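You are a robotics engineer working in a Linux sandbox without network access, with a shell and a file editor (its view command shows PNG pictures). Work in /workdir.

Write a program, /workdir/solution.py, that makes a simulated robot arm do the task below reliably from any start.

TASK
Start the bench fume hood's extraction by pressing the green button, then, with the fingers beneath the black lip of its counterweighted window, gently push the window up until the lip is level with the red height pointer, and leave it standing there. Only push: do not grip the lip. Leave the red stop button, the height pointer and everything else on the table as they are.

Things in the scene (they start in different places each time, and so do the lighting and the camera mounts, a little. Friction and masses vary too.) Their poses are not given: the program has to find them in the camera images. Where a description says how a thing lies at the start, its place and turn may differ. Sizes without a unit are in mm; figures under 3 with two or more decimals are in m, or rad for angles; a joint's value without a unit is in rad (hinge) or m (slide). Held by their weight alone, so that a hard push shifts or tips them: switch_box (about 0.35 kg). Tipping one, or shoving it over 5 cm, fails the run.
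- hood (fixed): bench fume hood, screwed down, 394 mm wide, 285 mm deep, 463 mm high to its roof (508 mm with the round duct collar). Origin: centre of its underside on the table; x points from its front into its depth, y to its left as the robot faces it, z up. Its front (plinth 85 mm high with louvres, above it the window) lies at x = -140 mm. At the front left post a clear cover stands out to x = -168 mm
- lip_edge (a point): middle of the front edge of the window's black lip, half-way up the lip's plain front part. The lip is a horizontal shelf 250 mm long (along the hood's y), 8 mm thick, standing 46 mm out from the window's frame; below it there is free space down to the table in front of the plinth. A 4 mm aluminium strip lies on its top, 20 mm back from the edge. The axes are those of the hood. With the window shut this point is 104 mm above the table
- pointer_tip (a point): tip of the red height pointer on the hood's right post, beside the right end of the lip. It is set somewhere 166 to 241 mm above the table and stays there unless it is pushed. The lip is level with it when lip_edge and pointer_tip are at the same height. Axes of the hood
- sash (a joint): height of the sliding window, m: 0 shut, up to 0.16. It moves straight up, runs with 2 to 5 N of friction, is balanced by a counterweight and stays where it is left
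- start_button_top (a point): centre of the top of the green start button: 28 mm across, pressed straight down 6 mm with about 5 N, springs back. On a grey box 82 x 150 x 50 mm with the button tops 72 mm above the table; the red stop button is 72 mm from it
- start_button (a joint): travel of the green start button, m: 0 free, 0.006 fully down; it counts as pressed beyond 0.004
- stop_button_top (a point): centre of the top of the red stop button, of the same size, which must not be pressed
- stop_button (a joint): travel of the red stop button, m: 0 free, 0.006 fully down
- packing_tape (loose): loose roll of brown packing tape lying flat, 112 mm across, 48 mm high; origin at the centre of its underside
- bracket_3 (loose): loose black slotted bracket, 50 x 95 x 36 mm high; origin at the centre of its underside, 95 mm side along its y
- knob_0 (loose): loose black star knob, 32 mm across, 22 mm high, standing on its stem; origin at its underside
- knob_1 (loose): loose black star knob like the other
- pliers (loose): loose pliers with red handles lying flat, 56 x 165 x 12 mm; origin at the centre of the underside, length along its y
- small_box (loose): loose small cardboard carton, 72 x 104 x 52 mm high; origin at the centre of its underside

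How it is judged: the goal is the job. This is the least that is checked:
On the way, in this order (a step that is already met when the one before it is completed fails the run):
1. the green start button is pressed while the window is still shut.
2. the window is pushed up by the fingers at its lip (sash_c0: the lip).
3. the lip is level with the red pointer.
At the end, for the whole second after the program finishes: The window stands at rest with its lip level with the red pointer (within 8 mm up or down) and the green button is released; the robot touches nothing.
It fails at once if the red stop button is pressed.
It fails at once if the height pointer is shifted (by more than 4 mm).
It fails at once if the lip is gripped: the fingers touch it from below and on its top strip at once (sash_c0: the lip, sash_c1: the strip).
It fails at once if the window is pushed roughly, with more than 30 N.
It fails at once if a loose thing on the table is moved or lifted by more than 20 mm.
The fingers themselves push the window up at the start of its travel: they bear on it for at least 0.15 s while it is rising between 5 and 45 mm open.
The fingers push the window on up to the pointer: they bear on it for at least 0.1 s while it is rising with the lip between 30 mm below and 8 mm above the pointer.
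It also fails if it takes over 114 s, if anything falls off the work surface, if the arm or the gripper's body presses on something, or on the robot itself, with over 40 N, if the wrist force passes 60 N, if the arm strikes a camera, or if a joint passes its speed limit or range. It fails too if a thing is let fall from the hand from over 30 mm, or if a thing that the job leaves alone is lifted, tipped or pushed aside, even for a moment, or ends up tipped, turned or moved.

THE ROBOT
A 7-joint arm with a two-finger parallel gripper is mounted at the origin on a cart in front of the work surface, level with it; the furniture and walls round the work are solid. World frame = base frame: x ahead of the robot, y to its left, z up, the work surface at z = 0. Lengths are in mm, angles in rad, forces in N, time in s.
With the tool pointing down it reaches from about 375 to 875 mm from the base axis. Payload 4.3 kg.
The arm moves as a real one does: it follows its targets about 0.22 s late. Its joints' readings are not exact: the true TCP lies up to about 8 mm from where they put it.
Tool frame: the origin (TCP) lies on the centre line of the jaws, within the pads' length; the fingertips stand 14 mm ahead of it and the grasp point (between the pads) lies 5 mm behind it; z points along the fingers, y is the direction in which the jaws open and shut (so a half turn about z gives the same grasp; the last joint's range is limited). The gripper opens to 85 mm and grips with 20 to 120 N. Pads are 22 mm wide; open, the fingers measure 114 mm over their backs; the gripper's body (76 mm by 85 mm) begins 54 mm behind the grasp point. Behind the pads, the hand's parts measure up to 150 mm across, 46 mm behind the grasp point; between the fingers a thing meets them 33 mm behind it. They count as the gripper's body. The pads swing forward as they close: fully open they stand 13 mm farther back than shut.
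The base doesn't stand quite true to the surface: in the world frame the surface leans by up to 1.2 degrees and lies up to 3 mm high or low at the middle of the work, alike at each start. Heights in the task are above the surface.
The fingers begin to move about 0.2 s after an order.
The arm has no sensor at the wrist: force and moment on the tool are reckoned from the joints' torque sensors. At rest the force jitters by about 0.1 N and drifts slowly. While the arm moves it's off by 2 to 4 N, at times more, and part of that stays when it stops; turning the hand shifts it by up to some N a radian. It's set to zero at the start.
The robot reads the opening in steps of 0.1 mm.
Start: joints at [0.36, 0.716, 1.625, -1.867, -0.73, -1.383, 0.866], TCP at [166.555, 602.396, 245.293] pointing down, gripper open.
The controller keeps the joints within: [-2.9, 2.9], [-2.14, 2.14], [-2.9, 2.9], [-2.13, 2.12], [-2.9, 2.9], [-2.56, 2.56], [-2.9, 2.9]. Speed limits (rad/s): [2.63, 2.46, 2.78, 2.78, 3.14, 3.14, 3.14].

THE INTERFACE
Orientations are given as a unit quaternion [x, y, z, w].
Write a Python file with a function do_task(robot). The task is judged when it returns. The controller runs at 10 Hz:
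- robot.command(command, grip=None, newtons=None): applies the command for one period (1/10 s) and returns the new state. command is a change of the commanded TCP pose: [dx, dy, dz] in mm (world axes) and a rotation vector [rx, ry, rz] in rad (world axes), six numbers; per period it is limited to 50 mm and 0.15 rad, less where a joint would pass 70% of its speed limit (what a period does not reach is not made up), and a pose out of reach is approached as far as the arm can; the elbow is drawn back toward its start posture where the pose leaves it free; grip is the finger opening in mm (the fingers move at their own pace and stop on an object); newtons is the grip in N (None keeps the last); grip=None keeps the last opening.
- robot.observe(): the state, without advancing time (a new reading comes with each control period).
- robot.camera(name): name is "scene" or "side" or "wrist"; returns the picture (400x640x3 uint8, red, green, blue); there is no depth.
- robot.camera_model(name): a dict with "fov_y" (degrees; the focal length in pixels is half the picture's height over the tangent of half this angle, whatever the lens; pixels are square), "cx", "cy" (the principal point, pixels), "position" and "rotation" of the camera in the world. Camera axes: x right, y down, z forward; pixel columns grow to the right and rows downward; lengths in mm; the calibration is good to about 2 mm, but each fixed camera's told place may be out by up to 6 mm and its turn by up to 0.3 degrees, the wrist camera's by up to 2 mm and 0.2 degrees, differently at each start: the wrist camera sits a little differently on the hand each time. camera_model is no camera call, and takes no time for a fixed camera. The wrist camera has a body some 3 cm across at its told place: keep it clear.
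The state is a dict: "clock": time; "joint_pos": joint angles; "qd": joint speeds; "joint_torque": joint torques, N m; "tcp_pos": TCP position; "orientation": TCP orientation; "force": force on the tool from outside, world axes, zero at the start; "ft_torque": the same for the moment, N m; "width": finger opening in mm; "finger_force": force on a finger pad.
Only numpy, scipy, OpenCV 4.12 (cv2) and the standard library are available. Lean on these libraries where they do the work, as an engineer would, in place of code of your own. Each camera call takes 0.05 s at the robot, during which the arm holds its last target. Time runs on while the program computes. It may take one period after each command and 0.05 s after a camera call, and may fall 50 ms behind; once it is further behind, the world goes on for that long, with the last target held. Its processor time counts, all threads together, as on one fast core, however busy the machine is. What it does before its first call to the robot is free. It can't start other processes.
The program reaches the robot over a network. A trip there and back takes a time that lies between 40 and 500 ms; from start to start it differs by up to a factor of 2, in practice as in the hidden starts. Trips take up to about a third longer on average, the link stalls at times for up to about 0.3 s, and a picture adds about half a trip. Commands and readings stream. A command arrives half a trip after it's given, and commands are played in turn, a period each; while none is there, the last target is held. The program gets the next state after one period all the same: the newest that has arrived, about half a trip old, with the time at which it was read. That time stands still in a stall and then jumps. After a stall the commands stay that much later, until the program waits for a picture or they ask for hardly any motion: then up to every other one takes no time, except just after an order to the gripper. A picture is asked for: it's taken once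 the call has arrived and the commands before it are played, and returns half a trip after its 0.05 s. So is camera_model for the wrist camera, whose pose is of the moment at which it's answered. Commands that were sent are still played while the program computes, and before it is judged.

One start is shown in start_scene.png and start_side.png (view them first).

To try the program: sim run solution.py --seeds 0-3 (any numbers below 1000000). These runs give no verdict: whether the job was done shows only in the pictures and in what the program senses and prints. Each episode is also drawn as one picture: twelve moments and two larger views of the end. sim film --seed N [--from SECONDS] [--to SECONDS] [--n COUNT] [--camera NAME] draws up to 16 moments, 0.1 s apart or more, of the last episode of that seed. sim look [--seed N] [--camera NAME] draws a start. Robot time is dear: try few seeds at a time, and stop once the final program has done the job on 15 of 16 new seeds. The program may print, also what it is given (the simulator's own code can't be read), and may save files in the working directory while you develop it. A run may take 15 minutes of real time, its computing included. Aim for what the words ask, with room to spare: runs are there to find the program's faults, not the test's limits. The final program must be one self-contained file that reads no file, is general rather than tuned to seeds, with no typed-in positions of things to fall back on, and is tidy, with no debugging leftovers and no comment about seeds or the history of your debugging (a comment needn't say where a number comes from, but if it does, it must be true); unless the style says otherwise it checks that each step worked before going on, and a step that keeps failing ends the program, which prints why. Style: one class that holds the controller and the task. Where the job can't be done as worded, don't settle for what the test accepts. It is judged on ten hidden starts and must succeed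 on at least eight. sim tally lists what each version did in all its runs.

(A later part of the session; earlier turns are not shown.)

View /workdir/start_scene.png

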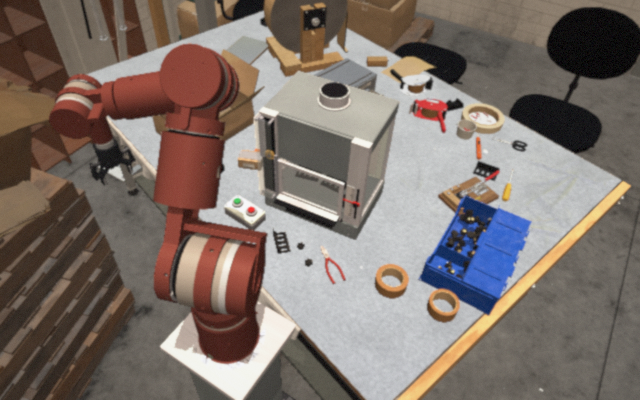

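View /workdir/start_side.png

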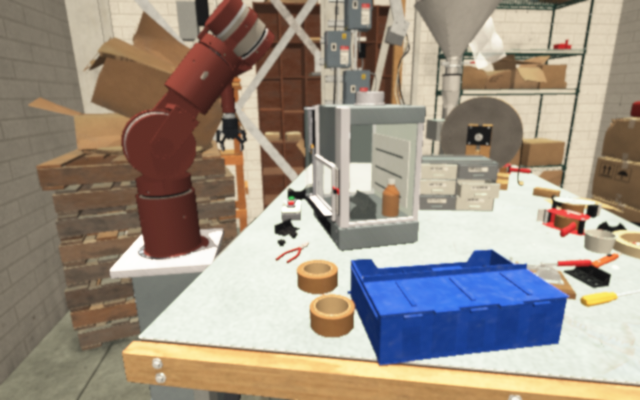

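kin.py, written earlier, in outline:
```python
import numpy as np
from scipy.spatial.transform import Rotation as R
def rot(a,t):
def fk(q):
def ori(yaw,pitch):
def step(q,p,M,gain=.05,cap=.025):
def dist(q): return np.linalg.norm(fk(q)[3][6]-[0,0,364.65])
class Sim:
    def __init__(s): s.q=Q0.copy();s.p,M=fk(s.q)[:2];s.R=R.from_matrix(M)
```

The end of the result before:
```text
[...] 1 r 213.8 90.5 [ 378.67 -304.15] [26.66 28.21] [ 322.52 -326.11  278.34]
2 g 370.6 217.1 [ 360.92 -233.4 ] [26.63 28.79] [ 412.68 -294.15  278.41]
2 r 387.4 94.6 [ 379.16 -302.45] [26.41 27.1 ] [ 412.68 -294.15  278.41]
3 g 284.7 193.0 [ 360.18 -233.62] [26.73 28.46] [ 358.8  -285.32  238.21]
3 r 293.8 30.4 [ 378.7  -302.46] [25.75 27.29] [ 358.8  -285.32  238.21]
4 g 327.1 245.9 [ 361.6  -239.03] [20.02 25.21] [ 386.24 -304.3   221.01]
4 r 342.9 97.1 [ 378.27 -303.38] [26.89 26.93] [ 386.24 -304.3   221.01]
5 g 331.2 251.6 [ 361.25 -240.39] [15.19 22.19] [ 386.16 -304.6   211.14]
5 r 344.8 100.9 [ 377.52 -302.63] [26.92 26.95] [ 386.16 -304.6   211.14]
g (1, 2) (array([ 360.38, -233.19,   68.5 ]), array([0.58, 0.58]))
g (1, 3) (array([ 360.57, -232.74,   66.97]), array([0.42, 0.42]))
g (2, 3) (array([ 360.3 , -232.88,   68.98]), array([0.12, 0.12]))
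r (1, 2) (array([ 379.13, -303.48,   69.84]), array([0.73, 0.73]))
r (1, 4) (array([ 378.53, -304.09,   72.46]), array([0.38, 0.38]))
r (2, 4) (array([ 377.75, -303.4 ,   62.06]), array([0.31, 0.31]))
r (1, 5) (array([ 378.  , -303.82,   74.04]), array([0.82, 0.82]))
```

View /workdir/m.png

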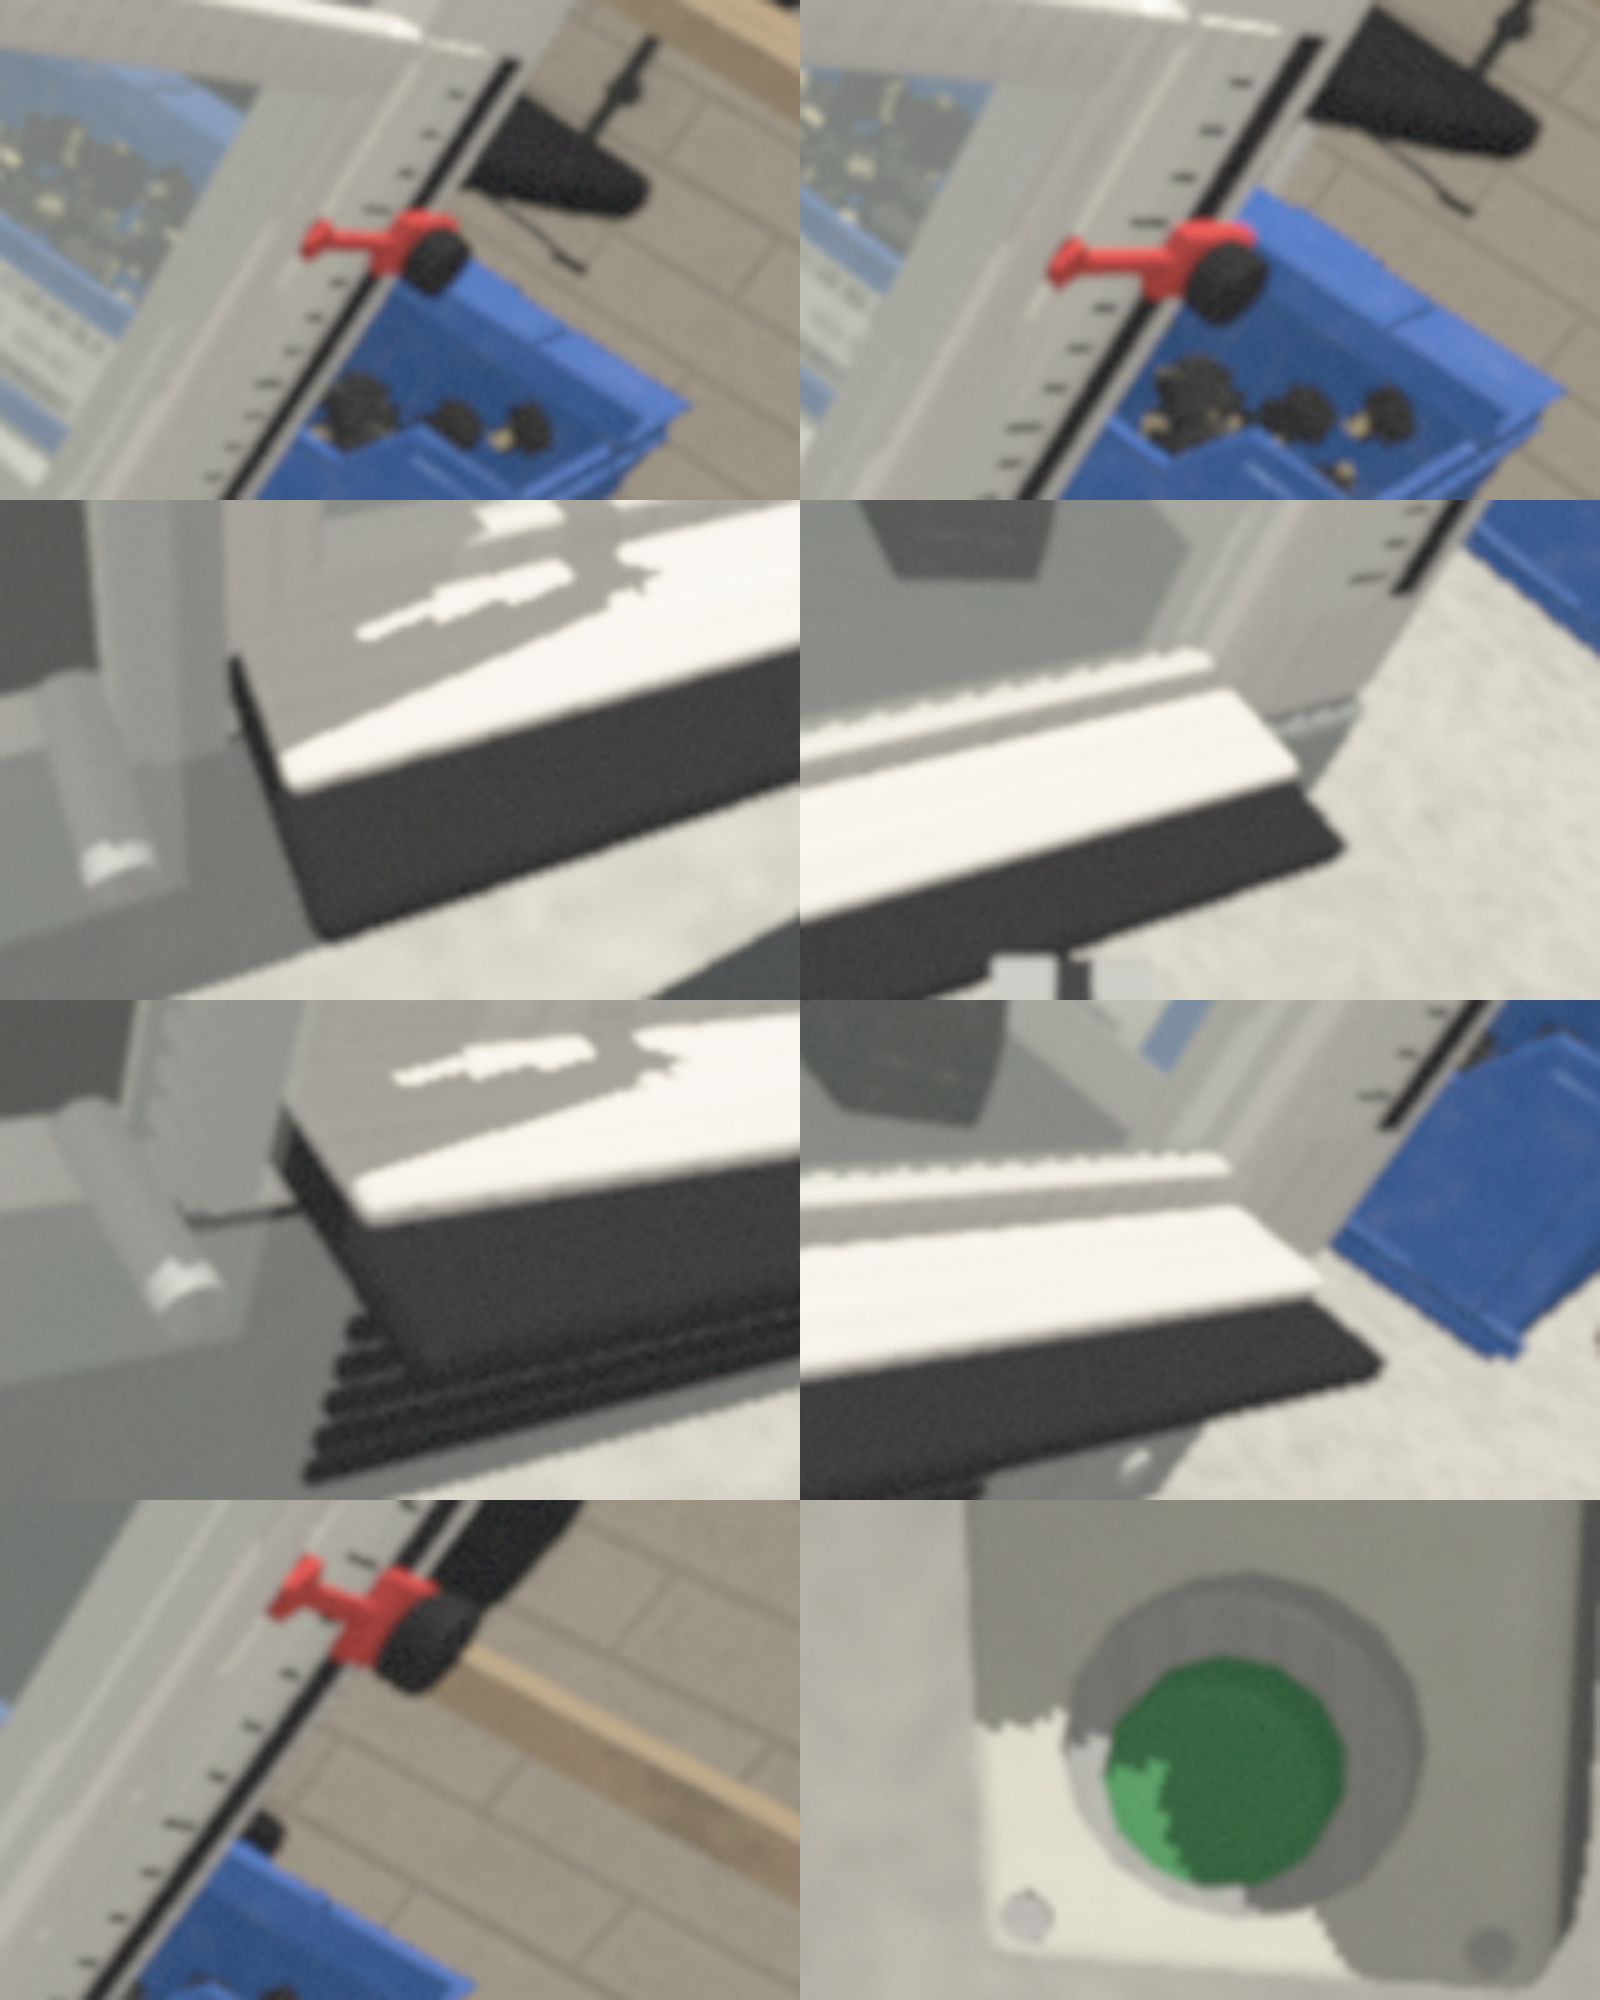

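```bash
cd /workdir; cat > a7.py <<'E'
from kin import *
import pickle,glob,cv2
from scipy.ndimage import map_coordinates as mc, gaussian_filter1d as g1
from scipy.optimize import minimize_scalar
np.set_printoptions(precision=2,suppress=True,linewidth=170)
d=pickle.load(open(glob.glob('d/p0*')[0],'rb'));L,P=pickle.load(open(sorted(glob.glob('d/g_*'))[-1],'rb'))
def line(im,m,a,b,mode,w=5):
    g=im.astype(float).mean(2) if mode!='b' else im[...,2].astype(float)
    a=np.array(a,float);b=np.array(b,float);t=(b-a)/np.linalg.norm(b-a);n=np.array([-t[1],t[0]]);s=np.arange(-w,w,.1);pts=[]
    for f in np.linspace(0,1,40):
        pr=sum(mc(g,(a+f*(b-a)+k*t+s[:,None]*n).T[::-1],order=1) for k in range(-3,4));pr=g1(pr,6)
        i=np.argmin(pr) if mode=='v' else np.argmax(np.abs(np.gradient(pr)));pts.append(a+f*(b-a)+s[i]*n)
    pts=np.array(pts);fo=200/np.tan(D(m['fov_y'])/2);x=(pts-[m['cx'],m['cy']])/fo
    def res(k):
        y=x*(1-k*(x**2).sum(1))[:,None];y=y-y.mean(0);return y@np.linalg.svd(y)[2][1]*fo
    k=minimize_scalar(lambda k:np.abs(res(k)).sum(),bounds=(-.4,.4),method='bounded').x
    print('k',round(k,3),res(0).std().round(2),res(k).std().round(2),res(0)[::3])
line(*d['wrist'],(545,4),(497,285),'v',4)
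line(P[0][1],P[0][2],(352,5),(437,305),'v',4)
line(*d['scene'],(425,396),(624,165),'e',5)
line(*d['side'],(170,362),(630,385),'e',6)
cv2.imwrite('m.png',np.vstack([d[k][0][...,::-1] for k in ('wrist','scene','side')]))
E
python3 a7.py
```

View /workdir/m.png

```text
k -0.012 0.15 0.11 [-0.13 -0.1  -0.08  0.05  0.07  0.1   0.13  0.05  0.18  0.21  0.03  0.16 -0.32  0.01]
k 0.006 0.22 0.21 [-0.06  0.04  0.04  0.04 -0.06 -0.06 -0.16 -0.05  0.05  0.75 -0.05 -0.15 -0.05 -0.15]
k 0.13 1.32 0.8 [ 4.71 -0.11  0.17  0.45  0.73 -1.49 -1.41 -1.22 -0.94 -0.46 -0.18  0.3   0.78  1.06]
k 0.059 3.01 2.87 [-1.97 -0.    1.66  3.63  4.19 -5.64 -4.68  4.58  0.25 -3.39 -1.72 -0.06  1.61  3.27]
```

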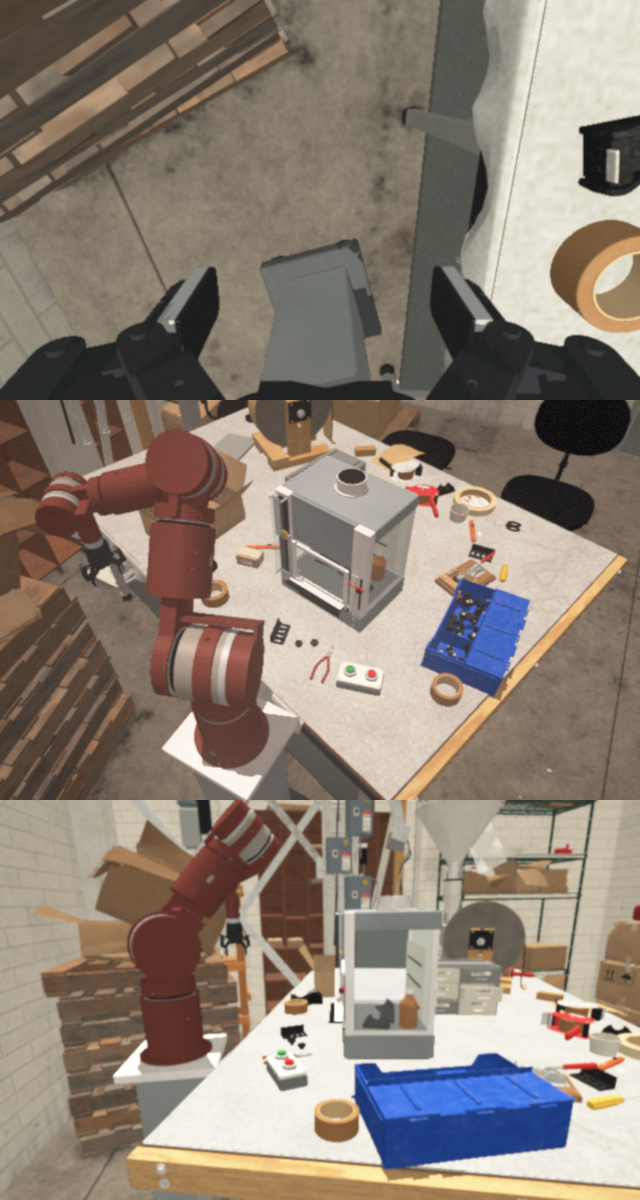

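```bash
cd /workdir; cat > a8.py <<'E'
from kin import *
import pickle,glob,cv2,time
np.set_printoptions(precision=1,suppress=True,linewidth=170)
def proj(m,X):
    f=200/np.tan(D(m['fov_y'])/2);c=(X-m['position'])@R.from_quat(m['rotation']).as_matrix();return c[...,:2]/c[...,2:]*f+[m['cx'],m['cy']]
def hit(m,u,v,z):
    f=200/np.tan(np.radians(m['fov_y'])/2);r=R.from_quat(m['rotation']).apply([(u-m['cx'])/f,(v-m['cy'])/f,1]);return m['position']+r*(z-m['position'][2])/r[2]
def coarse(im,m,c0,span,yaws,res=3):
    g=np.log(im.max(2).astype('f4')+12);best=[]
    a=np.arange(-span[0]-45,span[0]+45,res);b=np.arange(-span[1]-150,span[1]+150,res);A,B=np.meshgrid(a,b,indexing='ij')
    for y in yaws:
        c,s=np.cos(y),np.sin(y);X=np.stack([c0[0]+c*A-s*B,c0[1]+s*A+c*B,A*0+108],-1);uv=proj(m,X).astype('f4')
        T=cv2.remap(g,uv,None,cv2.INTER_LINEAR,borderMode=cv2.BORDER_REPLICATE)
        k=12//res;d=np.roll(T,-k,0)-np.roll(T,k//2,0)   # strip minus black
        d=np.clip(d,-1,.8)
        sc=cv2.blur(d,(240//res,9//res))
        i=np.unravel_index(np.argmax(sc),sc.shape);best.append((sc[i],y,X[i][:2]-20*np.array([c,s])))
    return max(best,key=lambda t:t[0])
T=[]
for f in sorted(glob.glob('d/s_*')):
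    im,m=pickle.load(open(f,'rb'))['scene'];t=time.time()
    sc,y,c=coarse(im,m,(540,30),(130,160),D(np.arange(-24,25,2)));t=time.time()-t
    a=im.astype(float);k=((a[...,1]>1.3*a[...,0]+5)&(a[...,1]>1.2*a[...,2])).astype('u1')
    n,lab,st,ce=cv2.connectedComponentsWithStats(k);G=[(hit(m,*ce[i],70),st[i,4]) for i in range(1,n)]
    k=((a[...,0]>1.9*a[...,1]+10)).astype('u1');n,lab,st,ce=cv2.connectedComponentsWithStats(k);Rr=[hit(m,*ce[i],70) for i in range(1,n) if st[i,4]>20]
    M=np.array([[np.cos(y),np.sin(y)],[-np.sin(y),np.cos(y)]])
    print('%.2f %.2fs'%(sc,t),np.degrees(y).round(),c,[(g[:2],int(n),M@(g[:2]-c),M@(min(Rr,key=lambda r:np.linalg.norm(r-g))[:2]-c)) for g,n in G])
    v=im.copy();e=np.array([[0,-125],[0,125],[20,125],[20,-125]])@M+c
    cv2.polylines(v,[proj(m,np.c_[e,[108]*4]).round().astype('i4')],True,(0,255,0));T.append(cv2.resize(v[130:280,220:420],None,fx=2,fy=2))
cv2.imwrite('m.png',np.vstack([np.hstack(T[i:i+4]) for i in range(0,16,4)])[:,:,::-1])
E
python3 a8.py
```

View /workdir/m.png

```text
0.80 0.06s -10.0 [532.9  24.1] [(array([2625.8, -623.5]), 1, array([2173.6, -274.3]), array([867.1,   4.2])), (array([2498.8, -615.7]), 1, array([2047.2, -288.8]), array([867.1,   4.2])), (array([2432.3, -589.3]), 1, array([1977.1, -274.3]), array([867.1,   4.2])), (array([2316.6, -467.4]), 1, array([1842. , -174.3]), array([867.1,   4.2])), (array([ 348.1, -235.1]), 36, array([-136.9, -287.4]), array([-107.3, -352. ]))]
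0.80 0.05s 10.0 [554.4 -17.2] [(array([2767.4, -460.8]), 1, array([2102.3, -821.1]), array([ 806.1, -230.2])), (array([2717.6, -429.6]), 1, array([2058.7, -781.8]), array([ 806.1, -230.2])), (array([2585.7, -410. ]), 1, array([1932.2, -739.5]), array([ 806.1, -230.2])), (array([2755.6, -715.5]), 1, array([ 2046.4, -1069.9]), array([ 806.1, -230.2])), (array([2459.2, -435.8]), 1, array([1803.2, -743. ]), array([ 806.1, -230.2])), (array([2649. , -750.3]), 1, array([ 1935.4, -1085.6]), array([ 806.1, -230.2])), (array([2612. , -801.7]), 1, array([ 1890.1, -1129.8]), array([ 806.1, -230.2])), (array([2421.5, -529.9]), 1, array([1749.7, -829.1]), array([ 806.1, -230.2])), (array([2447.6, -573.2]), 1, array([1767.9, -876.3]), array([ 806.1, -230.2])), (array([2503.3, -643.6]), 1, array([1810.5, -955.3]), array([ 806.1, -230.2])), (array([2528.3, -728.9]), 1, array([ 1820.3, -1043.7]), array([ 806.1, -230.2])), (array([2414.8, -584.1]), 1, array([1733.7, -881.3]), array([ 806.1, -230.2])), (array([2388.5, -583.4]), 1, array([1707.9, -876. ]), array([ 806.1, -230.2])), (array([2274.3, -436.4]), 1, array([1621. , -711.5]), array([ 806.1, -230.2])), (array([2438.2, -771.1]), 1, array([ 1724.3, -1069.5]), array([ 645.9, -463.9])), (array([2230.3, -487.7]), 1, array([1568.7, -754.3]), array([ 806.1, -230.2])), (array([2325.2, -685.9]), 1, array([1627.8, -966. ]), array([ 645.9, -463.9])), (array([2281.1, -712.3]), 1, array([1579.8, -984.3]), array([ 645.9, -463.9])), (array([2192.6, -681.2]), 1, array([1498. , -938.3]), array([ 645.9, -463.9])), (array([374.3, 334.2]), 30, array([-116.3,  377.3]), array([-121.8,  306.9]))]
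0.80 0.05s -24.0 [484.7 385.2] [(array([2937.3, -618.3]), 1, array([2648.8,   80.8]), array([1024.2,  -80.7])), (array([2964.7, -723.4]), 1, array([2716.5,   -4. ]), array([1024.2,  -80.7])), (array([2667.9, -420. ]), 1, array([2321.9,  152.4]), array([1024.2,  -80.7])), (array([2810., -639.]), 1, array([2540.9,   10.1]), array([1024.2,  -80.7])), (array([2746.6, -593.3]), 1, array([2464.4,   26.1]), array([1024.2,  -80.7])), (array([2848.3, -756.2]), 1, array([2623.5,  -81.3]), array([1024.2,  -80.7])), (array([2716.3, -593. ]), 1, array([2436.5,   14. ]), array([1024.2,  -80.7])), (array([2611. , -528.6]), 1, array([2314.1,   30. ]), array([1024.2,  -80.7])), (array([2606.7, -623.3]), 1, array([2348.7,  -58.2]), array([1024.2,  -80.7])), (array([2684.2, -751.7]), 1, array([2471.8, -144. ]), array([1024.2,  -80.7])), (array([2509. , -564.9]), 1, array([2235.7,  -44.6]), array([1024.2,  -80.7])), (array([2486.7, -553. ]), 1, array([2210.5,  -42.8]), array([1024.2,  -80.7])), (array([2544.5, -634.1]), 1, array([2296.3,  -93.4]), array([1024.2,  -80.7])), (array([2427.3, -526.9]), 1, array([2145.6,  -43.2]), array([1024.2,  -80.7])), (array([2484.1, -644.7]), 1, array([2245.4, -127.6]), array([1024.2,  -80.7])), (array([2586.2, -807.3]), 1, array([2404.9, -234.6]), array([1024.2,  -80.7])), (array([2271.2, -527.6]), 1, array([2003.3, -107.3]), array([1024.2,  -80.7])), (array([2387.7, -692.4]), 1, array([2176.8, -210.4]), array([1024.2,  -80.7])), (array([2446.4, -775.2]), 1, array([2264.1, -262.2]), array([1024.2,  -80.7])), (array([2371.7, -705.3]), 1, array([2167.4, -228.7]), array([1024.2,  -80.7])), (array([2436.5, -796.9]), 1, array([2263.8, -286. ]), array([1024.2,  -80.7])), (array([2277. , -675.7]), 1, array([2068.8, -240.2]), array([1024.2,  -80.7])), (array([2296.5, -737.6]), 1, array([2111.8, -288.8]), array([1024.2,  -80.7])), (array([2277.6, -794.7]), 1, array([2117.8, -348.6]), array([1024.2,  -80.7])), (array([2197.3, -721.6]), 2, array([2014.7, -314.6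]), array([1024.2,  -80.7])), (array([2165. , -700.2]), 1, array([1976.5, -308.1]), array([1024.2,  -80.7])), (array([ 510.7, -284.3]), 38, array([ 296.1, -601.1]), array([ 348.9, -649.4]))]
0.80 0.05s -10.0 [538.6  56.6] [(array([2779. , -462.8]), 1, array([2296.5, -122.5]), array([860.,  -7.])), (array([2719.1, -491.5]), 1, array([2242.6, -161.2]), array([860.,  -7.])), (array([2676.9, -544.9]), 1, array([2210.3, -221.1]), array([860.,  -7.])), (array([2611.5, -534.1]), 1, array([2144. , -221.8]), array([860.,  -7.])), (array([2596.6, -625.1]), 1, array([2145.1, -314.1]), array([860.,  -7.])), (array([2461.2, -451.9]), 1, array([1981.7, -167. ]), array([860.,  -7.])), (array([2593.3, -775.6]), 1, array([2168. , -462.8]), array([860.,  -7.])), (array([2415.7, -553.7]), 1, array([1954.5, -275.1]), array([860.,  -7.])), (array([2380. , -517.5]), 1, array([1913.2, -245.7]), array([860.,  -7.])), (array([2315.3, -455.4]), 1, array([1838.6, -195.7]), array([860.,  -7.])), (array([2442.4, -660.6]), 1, array([1999.4, -375.7]), array([860.,  -7.])), (array([2436.4, -713.6]), 1, array([2002.7, -429. ]), array([860.,  -7.])), (array([2290.2, -498.1]), 1, array([1821.4, -242.2]), array([860.,  -7.])), (array([2300.4, -596. ]), 1, array([1848.3, -336.8]), array([860.,  -7.])), (array([2387.2, -756.4]), 1, array([1961.7, -479.7]), array([860.,  -7.])), (array([2203.5, -479.4]), 1, array([1732.7, -238.8]), array([860.,  -7.])), (array([2278., -600.]), 1, array([1827. , -344.6]), array([860.,  -7.])), (array([2338.8, -738. ]), 1, array([1910.9, -470. ]), array([860.,  -7.])), (array([2169.6, -522.9]), 1, array([1706.9, -287.5]), array([860.,  -7.])), (array([2184.7, -662. ]), 1, array([1745.9, -421.8]), array([860.,  -7.])), (array([2219.2, -755.2]), 1, array([1796. , -507.7]), array([860.,  -7.])), (array([537.7, 426.4]), 21, array([-65.1, 364. ]), array([-45.9, 295.1]))]
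0.80 0.05s -10.0 [505.8  25.9] [(array([2759.1, -439.2]), 1, array([2299.8,  -66.7]), array([889. ,  21.2])), (array([2791.6, -491.6]), 1, array([2340.9, -112.7]), array([889. ,  21.2])), (array([2741.5, -460.2]), 1, array([2286.1,  -90.4]), array([889. ,  21.2])), (array([2783.5, -527.8]), 1, array([2339.3, -149.8]), array([889. ,  21.2])), (array([2856.9, -670.7]), 1, array([2436.4, -277.7]), array([889. ,  21.2])), (array([2827.4, -719.6]), 1, array([2415.9, -331. ]), array([889. ,  21.2])), (array([2591.3, -409.4]), 1, array([2129.5,  -66.6]), array([889. ,  21.2])), (array([2635.4, -480.5]), 1, array([2185.2, -128.9]), array([889. ,  21.2])), (array([2640.2, -580.9]), 1, array([2207.3, -226.9]), array([889. ,  21.2])), (array([2683.8, -651.4]), 1, array([2262.5, -288.7]), array([889. ,  21.2])), (array([2589.9, -545.2]), 1, array([2151.6, -200.5]), array([889. ,  21.2])), (array([2709.6, -783.8]), 1, array([2311. , -414.7]), array([889. ,  21.2])), (array([2573.9, -586.6]), 1, array([2143.1, -244.1]), array([889. ,  21.2])), (array([2698.8, -833. ]), 1, array([2308.8, -465. ]), array([889. ,  21.2])), (array([2452.4, -542.9]), 1, array([2015.9, -222.1]), array([889. ,  21.2])), (array([2533.5, -674.1]), 1, array([2118.5, -337.3]), array([889. ,  21.2])), (array([2512.4, -682.6]), 1, array([2099.2, -349.3]), array([889. ,  21.2])), (array([2485.7, -681.4]), 1, array([2072.6, -352.7]), array([889. ,  21.2])), (array([2462.2, -705.9]), 1, array([2053.8, -380.9]), array([889. ,  21.2])), (array([2450.9, -748.9]), 1, array([2050.1, -425.2]), array([889. ,  21.2])), (array([2491.8, -794.8]), 1, array([2098.3, -463.4]), array([889. ,  21.2])), (array([2326.4, -587.2]), 1, array([1899.4, -287.6]), array([889. ,  21.2])), (array([2392.8, -674.8]), 1, array([1980. , -362.4]), array([889. ,  21.2])), (array([2413.4, -728.4]), 1, array([2009.6, -411.6]), array([889. ,  21.2])), (array([2252.4, -507.1]), 1, array([1812.7, -221.6]), array([889. ,  21.2])), (array([2341.3, -631.4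]), 1, array([1921.8, -328.6]), array([889. ,  21.2])), (array([2381.8, -697.2]), 1, array([1973.1, -386.3]), array([889. ,  21.2])), (array([2399.4, -745.7]), 1, array([1998.9, -431.1]), array([889. ,  21.2])), (array([2441.2, -803.7]), 2, array([2050.1, -480.9]), array([889. ,  21.2])), (array([2333.9, -679. ]), 1, array([1922.8, -376.7]), array([889. ,  21.2])), (array([2299.8, -739.7]), 1, array([1899.7, -442.4]), array([889. ,  21.2])), (array([2252.4, -681.8]), 1, array([1843. , -393.6]), array([889. ,  21.2])), (array([2266.5, -704.6]), 1, array([1860.8, -413.7]), array([889. ,  21.2])), (array([2269.9, -729.1]), 1, array([1868.4, -437.2]), array([889. ,  21.2])), (array([2183.8, -607.9]), 1, array([1762.6, -332.8]), array([889. ,  21.2])), (array([2162.1, -646.9]), 1, array([1748. , -374.9]), array([889. ,  21.2])), (array([2138.1, -680.6]), 1, array([1730.2, -412.3]), array([889. ,  21.2])), (array([ 355.7, -258.5]), 42, array([ -98.4, -306.1]), array([ -59.8, -366.4]))]
0.80 0.05s -22.0 [440.9 305.2] [(array([2825.4, -661. ]), 1, array([2572.8,   -2.5]), array([1034.7,  -30.6])), (array([2659. , -447.9]), 1, array([2338.7,  132.7]), array([1034.7,  -30.6])), (array([2767.5, -718. ]), 1, array([2540.6,  -77.1]), array([1034.7,  -30.6])), (array([2709. , -692.2]), 1, array([2476.6,  -75.1]), array([1034.7,  -30.6])), (array([2638.9, -619.4]), 1, array([2384.3,  -33.9]), array([1034.7,  -30.6])), (array([2483.7, -396.1]), 1, array([2156.8,  115. ]), array([1034.7,  -30.6])), (array([2505.6, -508.7]), 1, array([2219.2,   18.8]), array([1034.7,  -30.6])), (array([2608.9, -715.2]), 1, array([2392.4, -133.9]), array([1034.7,  -30.6])), (array([2624.2, -766.4]), 1, array([2425.8, -175.6]), array([1034.7,  -30.6])), (array([2450. , -507.5]), 1, array([2167.2,   -0.8]), array([1034.7,  -30.6])), (array([2488. , -598.3]), 1, array([2236.5,  -70.8]), array([1034.7,  -30.6])), (array([2352.1, -406.2]), 1, array([2038.6,   56.4]), array([1034.7,  -30.6])), (array([2298.3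, -539.3]), 1, array([2038.5,  -87.2]), array([1034.7,  -30.6])), (array([2401.6, -830.3]), 1, array([2243.4, -318.3]), array([1034.7,  -30.6])), (array([2229.9, -592.1]), 1, array([1994.9, -161.7]), array([1034.7,  -30.6])), (array([2265.3, -717.3]), 1, array([2074.6, -264.5]), array([1034.7,  -30.6])), (array([2167.7, -607.3]), 1, array([1942.9, -199.1]), array([1034.7,  -30.6])), (array([2264.8, -788.4]), 2, array([2100.8, -330.7]), array([1034.7,  -30.6])), (array([2159.2, -653.2]), 1, array([1952.3, -244.9]), array([1034.7,  -30.6])), (array([2228.8, -775.6]), 1, array([2062.6, -332.3]), array([1034.7,  -30.6])), (array([2182.1, -713.6]), 1, array([1996.1, -292.3]), array([1034.7,  -30.6])), (array([1683.3, -524.8]), 1, array([1462.9, -304.1]), array([1034.7,  -30.6])), (array([ 460.8, -323.9]), 40, array([ 254.1, -575.8]), array([ 250.1, -648.3]))]
0.80 0.05s -2.0 [502.6  75.3] [(array([2757.1, -605.4]), 1, array([2276.9, -601.6]), array([ 901.6, -141.1])), (array([2772.9, -686.6]), 1, array([2295.6, -682.2]), array([ 901.6, -141.1])), (array([2751.6, -700.3]), 1, array([2274.8, -696.7]), array([ 901.6, -141.1])), (array([2765.2, -801.6]), 1, array([2291.9, -797.5]), array([ 901.6, -141.1])), (array([2568.5, -811.6]), 1, array([2095.7, -814.3]), array([ 901.6, -141.1])), (array([2472.7, -776.2]), 1, array([1998.6, -782.2]), array([ 901.6, -141.1])), (array([2505.7, -813.1]), 1, array([2033., -818.]), array([ 901.6, -141.1])), (array([2294.1, -757.7]), 1, array([1819.5, -770. ]), array([ 901.6, -141.1])), (array([418.2, 253.9]), 28, array([-90.5, 175.6]), array([-84.2, 102.9]))]
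0.80 0.05s -24.0 [784.9 218.7] [(array([2852. , -718.6]), 1, array([2269.6,  -15.5]), array([675.8, -58.7])), (array([466.2, 271.9]), 26, array([-312.8,  -81.1]), array([-291.5, -149.7]))]
0.80 0.05s 6.0 [509.   37.8] [(array([ 446.5, -322. ]), 35, array([ -99.8, -351.3]), array([-118.1, -420.1]))]
0.80 0.05s -24.0 [755.6 152.9] [(array([2715.2, -573.6]), 1, array([2085.6,  133.3]), array([682. ,  29.7])), (array([2576.1, -432.3]), 1, array([1901.1,  205.8]), array([682. ,  29.7])), (array([2702.8, -681.4]), 1, array([2118.2,   29.8]), array([682. ,  29.7])), (array([2607.6, -639.2]), 1, array([2014. ,   29.7]), array([682. ,  29.7])), (array([2480.2, -439.1]), 1, array([1816.3,  160.6]), array([682. ,  29.7])), (array([2584.5, -696.3]), 1, array([2016.2,  -32. ]), array([682. ,  29.7])), (array([2660. , -805.2]), 1, array([2129.4, -100.7]), array([682. ,  29.7])), (array([2522.7, -682.9]), 1, array([1954.3,  -44.9]), array([682. ,  29.7])), (array([2573.2, -772. ]), 1, array([2036.6, -105.7]), array([682. ,  29.7])), (array([2390.2, -472.6]), 1, array([1747.6,   93.3]), array([682. ,  29.7])), (array([2380.1, -501.6]), 1, array([1750.2,   62.8]), array([682. ,  29.7])), (array([2272.7, -515.7]), 1, array([1657.8,    6.3]), array([682. ,  29.7])), (array([2250.6, -498.7]), 1, array([1630.7,   12.8]), array([682. ,  29.7])), (array([2384.9, -822.6]), 1, array([1885.1, -228.5]), array([682. ,  29.7])), (array([2226.7, -585.9]), 1, array([1644.4,  -76.7]), array([682. ,  29.7])), (array([2237.3, -604.7]), 1, array([1661.7,  -89.4]), array([682. ,  29.7])), (array([2284. , -729.3]), 1, array([1755. , -184.3]), array([682. ,  29.7])), (array([2286.1, -754. ]), 1, array([1767., -206.]), array([682. ,  29.7]))]
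0.80 0.05s -8.0 [584.1 -22.7] [(array([2985.5, -589.5]), 1, array([2456.9, -227.1]), array([752.5, -56.4])), (array([2940.1, -572.5]), 1, array([2409.6, -216.6]), array([752.5, -56.4])), (array([2646.8, -516.5]), 1, array([2111.4, -202. ]), array([752.5, -56.4])), (array([2444.4, -740.2]), 1, array([1942. , -451.7]), array([752.5, -56.4])), (array([ 419.9, -275. ]), 33, array([-127.5, -272.7]), array([-141.3, -343.2]))]
0.80 0.05s -12.0 [482.7 -23.2] [(array([2947.2, -604.4]), 1, array([2531.5,  -56.1]), array([896.5, 100. ])), (array([2925.1, -619.6]), 1, array([2513. ,  -75.5]), array([896.5, 100. ])), (array([2846.2, -574.2]), 1, array([2426.4,  -47.5]), array([896.5, 100. ])), (array([2811.1, -591.6]), 1, array([2395.7,  -71.8]), array([896.5, 100. ])), (array([2675.4, -437.5]), 1, array([2230.9,   50.6]), array([896.5, 100. ])), (array([2752.5, -595.6]), 1, array([2339.2,  -87.9]), array([896.5, 100. ])), (array([2766.6, -638.6]), 1, array([2362., -127.]), array([896.5, 100. ])), (array([2591.6, -403.1]), 1, array([2141.8,   66.9]), array([896.5, 100. ])), (array([2655.9, -606.2]), 1, array([2246.9, -118.3]), array([896.5, 100. ])), (array([2784.9, -774.8]), 1, array([2408.1, -256.5]), array([896.5, 100. ])), (array([2558.7, -484.1]), 1, array([2126.5,  -19.2]), array([896.5, 100. ])), (array([2714.3, -735. ]), 1, array([2330.8, -232.2]), array([896.5, 100. ])), (array([2721. , -744.9]), 1, array([2339.5, -240.5]), array([896.5, 100. ])), (array([2555.6, -532.3]), 2, array([2133.4,  -66.9]), array([896.5, 100. ])), (array([2658.4, -715.6]), 1, array([2272.2, -224.9]), array([896.5, 100. ])), (array([2490.6, -508.8]), 1, array([2065. ,  -57.5]), array([896.5, 100. ])), (array([2424.7, -472.6]), 1, array([1993. ,  -35.7]), array([896.5, 100. ])), (array([2529.3, -627.4]), 1, array([2127.5, -165.5]), array([896.5, 100. ])), (array([2540. , -663.4]), 1, array([2145.4, -198.4]), array([896.5, 100. ])), (array([2403.2, -520.7]), 1, array([1982. ,  -87.3]), array([896.5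, 100. ])), (array([2500.2, -664.4]), 1, array([2106.7, -207.7]), array([896.5, 100. ])), (array([2351.6, -541.7]), 1, array([1935.8, -118.5]), array([896.5, 100. ])), (array([2381.3, -605.1]), 1, array([1978.1, -174.4]), array([896.5, 100. ])), (array([2425.7, -728.3]), 1, array([2047.2, -285.7]), array([896.5, 100. ])), (array([2394.4, -738.1]), 1, array([2018.6, -301.7]), array([896.5, 100. ])), (array([ 426.1, -249.7]), 37, array([  -8.2, -233.3]), array([  39.7, -287. ]))]
0.80 0.05s -8.0 [503.    3.9] [(array([2839.2, -570.1]), 1, array([2393.3, -243.3]), array([903.2,   5.6])), (array([2896. , -635.5]), 1, array([2458.7, -300.1]), array([903.2,   5.6])), (array([2804.9, -564.5]), 1, array([2358.6, -242.5]), array([903.2,   5.6])), (array([2866.1, -685.2]), 1, array([2436. , -353.5]), array([903.2,   5.6])), (array([2875. , -723.1]), 1, array([2450.1, -389.8]), array([903.2,   5.6])), (array([2680.2, -438.7]), 1, array([2217.6, -135.3]), array([903.2,   5.6])), (array([2776.4, -614.5]), 1, array([2337.3, -296. ]), array([903.2,   5.6])), (array([2689.1, -499.8]), 1, array([2235. , -194.6]), array([903.2,   5.6])), (array([2698.8, -515. ]), 1, array([2246.6, -208.3]), array([903.2,   5.6])), (array([2586.5, -406.7]), 1, array([2120.4, -116.7]), array([903.2,   5.6])), (array([2592.8, -416.8]), 1, array([2128. , -125.7]), array([903.2,   5.6])), (array([2716.7, -613. ]), 1, array([2278. , -302.8]), array([903.2,   5.6])), (array([2815.5, -769.4]), 1, array([2397.6, -443.9]), array([903.2,   5.6])), (array([2589.5, -457.1]), 1, array([2130.4, -166.1]), array([903.2,   5.6])), (array([2599. , -472.1]), 1, array([2141.8, -179.7]), array([903.2,   5.6])), (array([2678.2, -574.9]), 1, array([2234.6, -270.4]), array([903.2,   5.6])), (array([2722.6, -645.2]), 1, array([2288.3, -333.9]), array([903.2,   5.6])), (array([2776.6, -730.8]), 1, array([2353.7, -411.1]), array([903.2,   5.6])), (array([2711. , -739.6]), 1, array([2290., -429.]), array([903.2,   5.6])), (array([2672.9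, -723.3]), 1, array([2249.9, -418.2]), array([903.2,   5.6])), (array([2678.7, -754.6]), 1, array([2260.1, -448.3]), array([903.2,   5.6])), (array([2594.8, -686.5]), 1, array([2167.6, -392.5]), array([903.2,   5.6])), (array([2668.6, -803.5]), 1, array([2256.9, -498.2]), array([903.2,   5.6])), (array([2683.9, -828. ]), 1, array([2275.5, -520.2]), array([903.2,   5.6])), (array([2412. , -438.8]), 1, array([1952. , -172.7]), array([903.2,   5.6])), (array([2591.6, -724.1]), 1, array([2169.6, -430.2]), array([903.2,   5.6])), (array([2485.5, -618.8]), 1, array([2049.9, -340.7]), array([903.2,   5.6])), (array([2360. , -460.8]), 1, array([1903.6, -201.8]), array([903.2,   5.6])), (array([2366. , -470.4]), 1, array([1910.9, -210.4]), array([903.2,   5.6])), (array([2372. , -479.9]), 1, array([1918.1, -218.9]), array([903.2,   5.6])), (array([2525. , -723.1]), 1, array([2103.5, -438.5]), array([903.2,   5.6])), (array([2543.1, -772.5]), 1, array([2128.3, -484.9]), array([903.2,   5.6])), (array([2308.2, -439.8]), 1, array([1849.4, -188.2]), array([903.2,   5.6])), (array([2343.8, -496.4]), 1, array([1892.5, -239.3]), array([903.2,   5.6])), (array([2405.7, -574.6]), 1, array([1964.7, -308.1]), array([903.2,   5.6])), (array([2516.3, -770.9]), 1, array([2101.5, -487.1]), array([903.2,   5.6])), (array([2357.9, -549.3]), 2, array([1913.8, -289.7]), array([903.2,   5.6])), (array([2445.4, -698.6]), 1, array([2021.3, -425.3]), array([903.2,   5.6])), (array([2489.6, -748.8]), 1, array([2072.1, -468.9]), array([903.2,   5.6])), (array([2372.4, -622.5]), 1, array([1938.4, -360.1]), array([903.2,   5.6])), (array([2460.7, -763.1]), 1, array([2045.4, -487. ]), array([903.2,   5.6])), (array([2472.5, -781.8]), 1, array([2059.7, -504. ]), array([903.2,   5.6])), (array([2337.7, -587.1]), 1, array([1899.1, -329.9]), array([903.2,   5.6])), (array([2392.2, -683.7]), 2, array([1966.5, -418. ]), array([903.2,   5.6])), (array([2237.9, -487. ]), 1, array([1786.3, -244.6]), array([903.2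,   5.6])), (array([2386. , -722.9]), 1, array([1965.8, -457.7]), array([903.2,   5.6])), (array([2369. , -715.3]), 1, array([1947.9, -452.5]), array([903.2,   5.6])), (array([2243.2, -553.4]), 1, array([1800.8, -309.7]), array([903.2,   5.6])), (array([2254.7, -571.7]), 1, array([1814.7, -326.2]), array([903.2,   5.6])), (array([2381.5, -773.9]), 1, array([1968.5, -508.8]), array([903.2,   5.6])), (array([2413.3, -824.6]), 1, array([2007. , -554.5]), array([903.2,   5.6])), (array([2199. , -521.1]), 1, array([1752.5, -283.9]), array([903.2,   5.6])), (array([2225.6, -582.4]), 1, array([1787.4, -340.9]), array([903.2,   5.6])), (array([2269.8, -690.6]), 1, array([1846.3, -441.9]), array([903.2,   5.6])), (array([2301.1, -740.5]), 1, array([1884.2, -486.9]), array([903.2,   5.6])), (array([2346.1, -793.6]), 1, array([1936.2, -533.2]), array([903.2,   5.6])), (array([2346.7, -813.2]), 1, array([1939.4, -552.6]), array([903.2,   5.6])), (array([2177.1, -561.3]), 1, array([1736.5, -326.7]), array([903.2,   5.6])), (array([2236.5, -656.2]), 1, array([1808.5, -412.4]), array([903.2,   5.6])), (array([2167.7, -583.4]), 1, array([1730.3, -349.9]), array([903.2,   5.6])), (array([2190.2, -619.3]), 1, array([1757.5, -382.3]), array([903.2,   5.6])), (array([2235.3, -691.2]), 1, array([1812.2, -447.3]), array([903.2,   5.6])), (array([2274.8, -754.3]), 1, array([1860.1, -504.2]), array([903.2,   5.6])), (array([2137.1, -589.3]), 1, array([1700.8, -360. ]), array([903.2,   5.6])), (array([2230.9, -775.2]), 1, array([1819.5, -531. ]), array([903.2,   5.6])), (array([2120.8, -617.2]), 1, array([1688.5, -389.9]), array([903.2,   5.6])), (array([2156.8, -674.7]), 1, array([1732.1, -441.9]), array([903.2,   5.6])), (array([1729.8,  -62.8]), 1, array([1224.2,  104.7]), array([903.2,   5.6])), (array([1723. ,  -86.5]), 1, array([1220.7,   80.3]), array([903.2,   5.6])), (array([1783.2, -480.6]), 1, array([1335.1, -301.6]), array([903.2,   5.6])), (array([1820.1, -618.2]), 1, array([1390.8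, -432.7]), array([903.2,   5.6])), (array([1720.5, -683. ]), 1, array([1301.3, -510.8]), array([ 681.8, -396.2])), (array([1527.4, -595.5]), 1, array([1097.8, -451. ]), array([ 681.8, -396.2])), (array([501.7, 366.7]), 19, array([-51.8, 359.1]), array([ 153.5, -117.3]))]
0.80 0.06s 8.0 [502.   41.8] [(array([443.6, 299.8]), 21, array([-21.9, 263.5]), array([-56.8, 202. ]))]
0.80 0.05s -8.0 [550.1  15.5] [(array([2846.7, -531.8]), 1, array([2350.5, -222.3]), array([856.3, -29.3])), (array([2868.1, -539.9]), 1, array([2372.7, -227.3]), array([856.3, -29.3])), (array([2864.2, -558.1]), 1, array([2371.4, -245.9]), array([856.3, -29.3])), (array([2780.1, -502.8]), 1, array([2280.5, -202.8]), array([856.3, -29.3])), (array([2793.9, -523.6]), 1, array([2297. , -221.5]), array([856.3, -29.3])), (array([2701.2, -430.4]), 1, array([2192.3, -142.2]), array([856.3, -29.3])), (array([2758.5, -632.6]), 1, array([2277.1, -334.4]), array([856.3, -29.3])), (array([2778.9, -640.7]), 1, array([2298.5, -339.6]), array([856.3, -29.3])), (array([2795.6, -688.9]), 1, array([2321.7, -385. ]), array([856.3, -29.3])), (array([2568.8, -434.5]), 1, array([2061.7, -164.7]), array([856.3, -29.3])), (array([2728. , -654.1]), 1, array([2249.9, -359.9]), array([856.3, -29.3])), (array([2665.2, -669.1]), 1, array([2189.8, -383.5]), array([856.3, -29.3])), (array([2557.6, -526.9]), 1, array([2063.4, -257.7]), array([856.3, -29.3])), (array([2606.7, -623.3]), 1, array([2125.5, -346.3]), array([856.3, -29.3])), (array([2639.3, -673. ]), 1, array([2164.7, -390.9]), array([856.3, -29.3])), (array([2487.8, -484.8]), 1, array([1988.5, -225.8]), array([856.3, -29.3])), (array([2555.5, -588. ]), 1, array([2069.9, -318.5]), array([856.3, -29.3])), (array([2526.9, -565.7]), 1, array([2038.5, -300.3]), array([856.3, -29.3])), (array([2594.6, -668.9]), 1, array([2119.8, -393.1]), array([856.3, -29.3])), (array([2496.4, -582. ]), 1, array([2010.5, -320.8]), array([856.3, -29.3])), (array([2527.8, -609.1]), 1, array([2045.4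, -343.3]), array([856.3, -29.3])), (array([2632.4, -800.1]), 2, array([2175.6, -517.8]), array([856.3, -29.3])), (array([2528.7, -652.1]), 1, array([2052.3, -385.7]), array([856.3, -29.3])), (array([2507.4, -660.9]), 1, array([2032.4, -397.3]), array([856.3, -29.3])), (array([2480.1, -659.9]), 1, array([2005.3, -400.1]), array([856.3, -29.3])), (array([2291.4, -441.3]), 2, array([1788. , -209.9]), array([856.3, -29.3])), (array([2497.4, -746.7]), 1, array([2034.5, -483.7]), array([856.3, -29.3])), (array([2457.5, -705.5]), 1, array([1989.2, -448.5]), array([856.3, -29.3])), (array([2517.1, -816.6]), 1, array([2063.7, -550.2]), array([856.3, -29.3])), (array([2329.3, -548.5]), 1, array([1840.4, -310.8]), array([856.3, -29.3])), (array([2251.3, -563.5]), 1, array([1765.2, -336.5]), array([856.3, -29.3])), (array([2375.1, -828.8]), 1, array([1924.8, -582. ]), array([856.3, -29.3])), (array([2278.5, -717.1]), 1, array([1813.6, -484.8]), array([856.3, -29.3])), (array([2161.6, -555.2]), 1, array([1675.3, -340.9]), array([856.3, -29.3])), (array([2232.3, -664.1]), 1, array([1760.4, -438.8]), array([856.3, -29.3])), (array([2182.1, -650.1]), 2, array([1708.8, -431.9]), array([856.3, -29.3])), (array([2157.9, -621.8]), 1, array([1680.9, -407.3]), array([856.3, -29.3])), (array([1479.7, -703.5]), 1, array([1020.6, -582.5]), array([ 634.9, -412. ])), (array([ 509., -257.]), 35, array([  -2.7, -275.5]), array([  34.4, -338. ]))]
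0.80 0.05s -24.0 [472.5 357.8] [(array([2944.5, -654. ]), 1, array([2669.8,   81.1]), array([1025.7,  -56.8])), (array([2971.8, -697.4]), 1, array([2712.4,   52.6]), array([1025.7,  -56.8])), (array([2681.1, -414.5]), 1, array([2331.8,  192.8]), array([1025.7,  -56.8])), (array([2826.9, -646.8]), 1, array([2559.5,   39.9]), array([1025.7,  -56.8])), (array([2856.3, -768.5]), 1, array([2635.8,  -59.3]), array([1025.7,  -56.8])), (array([2672.5, -572.7]), 1, array([2388.2,   44.8]), array([1025.7,  -56.8])), (array([2581. , -474.5]), 1, array([2264.8,   97.3]), array([1025.7,  -56.8])), (array([2532.7, -420.9]), 1, array([2198.8,  126.6]), array([1025.7,  -56.8])), (array([2650.1, -748.3]), 1, array([2439.3, -124.7]), array([1025.7,  -56.8])), (array([2713.3, -849.5]), 1, array([2538.1, -191.5]), array([1025.7,  -56.8])), (array([2616.9, -763.1]), 1, array([2414.9, -151.8]), array([1025.7,  -56.8])), (array([2588.3, -739.7]), 1, array([2379.3, -142.1]), array([1025.7,  -56.8])), (array([2433.1, -557.2]), 1, array([2163.3,  -38.4]), array([1025.7,  -56.8])), (array([2384.3, -522.4]), 1, array([2104.5,  -26.5]), array([1025.7,  -56.8])), (array([2414.7, -614.3]), 1, array([2169.7,  -98.1]), array([1025.7,  -56.8])), (array([2532.5, -846.4]), 1, array([2371.7, -262.2]), array([1025.7,  -56.8])), (array([2366.6, -600.8]), 1, array([2120.3, -105.3]), array([1025.7,  -56.8])), (array([2310.5, -573.3]), 1, array([2057.8, -103. ]), array([1025.7,  -56.8])), (array([2269.4, -527.7]), 1, array([2001.7,  -78.1]), array([1025.7,  -56.8])), (array([2349.4, -677.2]), 1, array([2135.6, -182.1]), array([1025.7,  -56.8])), (array([2205.6, -465.9]), 1, array([1918.2,  -47.5]), array([1025.7,  -56.8])), (array([2207.1, -529. ]), 1, array([1945.4, -104.6]), array([1025.7,  -56.8])), (array([2248.7, -636. ]), 1, array([2026.8, -185.4]), array([1025.7,  -56.8])), (array([2138.7, -537. ]), 1, array([1886.1, -139.7]), array([1025.7,  -56.8])), (array([2188.4, -607.6]), 2, array([1960.3, -184.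 ]), array([1025.7,  -56.8])), (array([2218.3, -646. ]), 1, array([2003.2, -206.9]), array([1025.7,  -56.8])), (array([2236. , -694.1]), 1, array([2038.9, -243.6]), array([1025.7,  -56.8])), (array([2278.7, -743.5]), 1, array([2098. , -271.5]), array([1025.7,  -56.8])), (array([2185.6, -651.3]), 1, array([1975.4, -225.1]), array([1025.7,  -56.8])), (array([2191.3, -660.5]), 1, array([1984.4, -231.2]), array([1025.7,  -56.8])), (array([2250.7, -737.3]), 1, array([2069.9, -277.1]), array([1025.7,  -56.8])), (array([2248.3, -752.6]), 1, array([2073.9, -292.2]), array([1025.7,  -56.8])), (array([2167.5, -679.3]), 1, array([1970.3, -258. ]), array([1025.7,  -56.8])), (array([ 416.8, -330.3]), 40, array([ 229. , -651.3]), array([ 274.1, -707.6]))]
```

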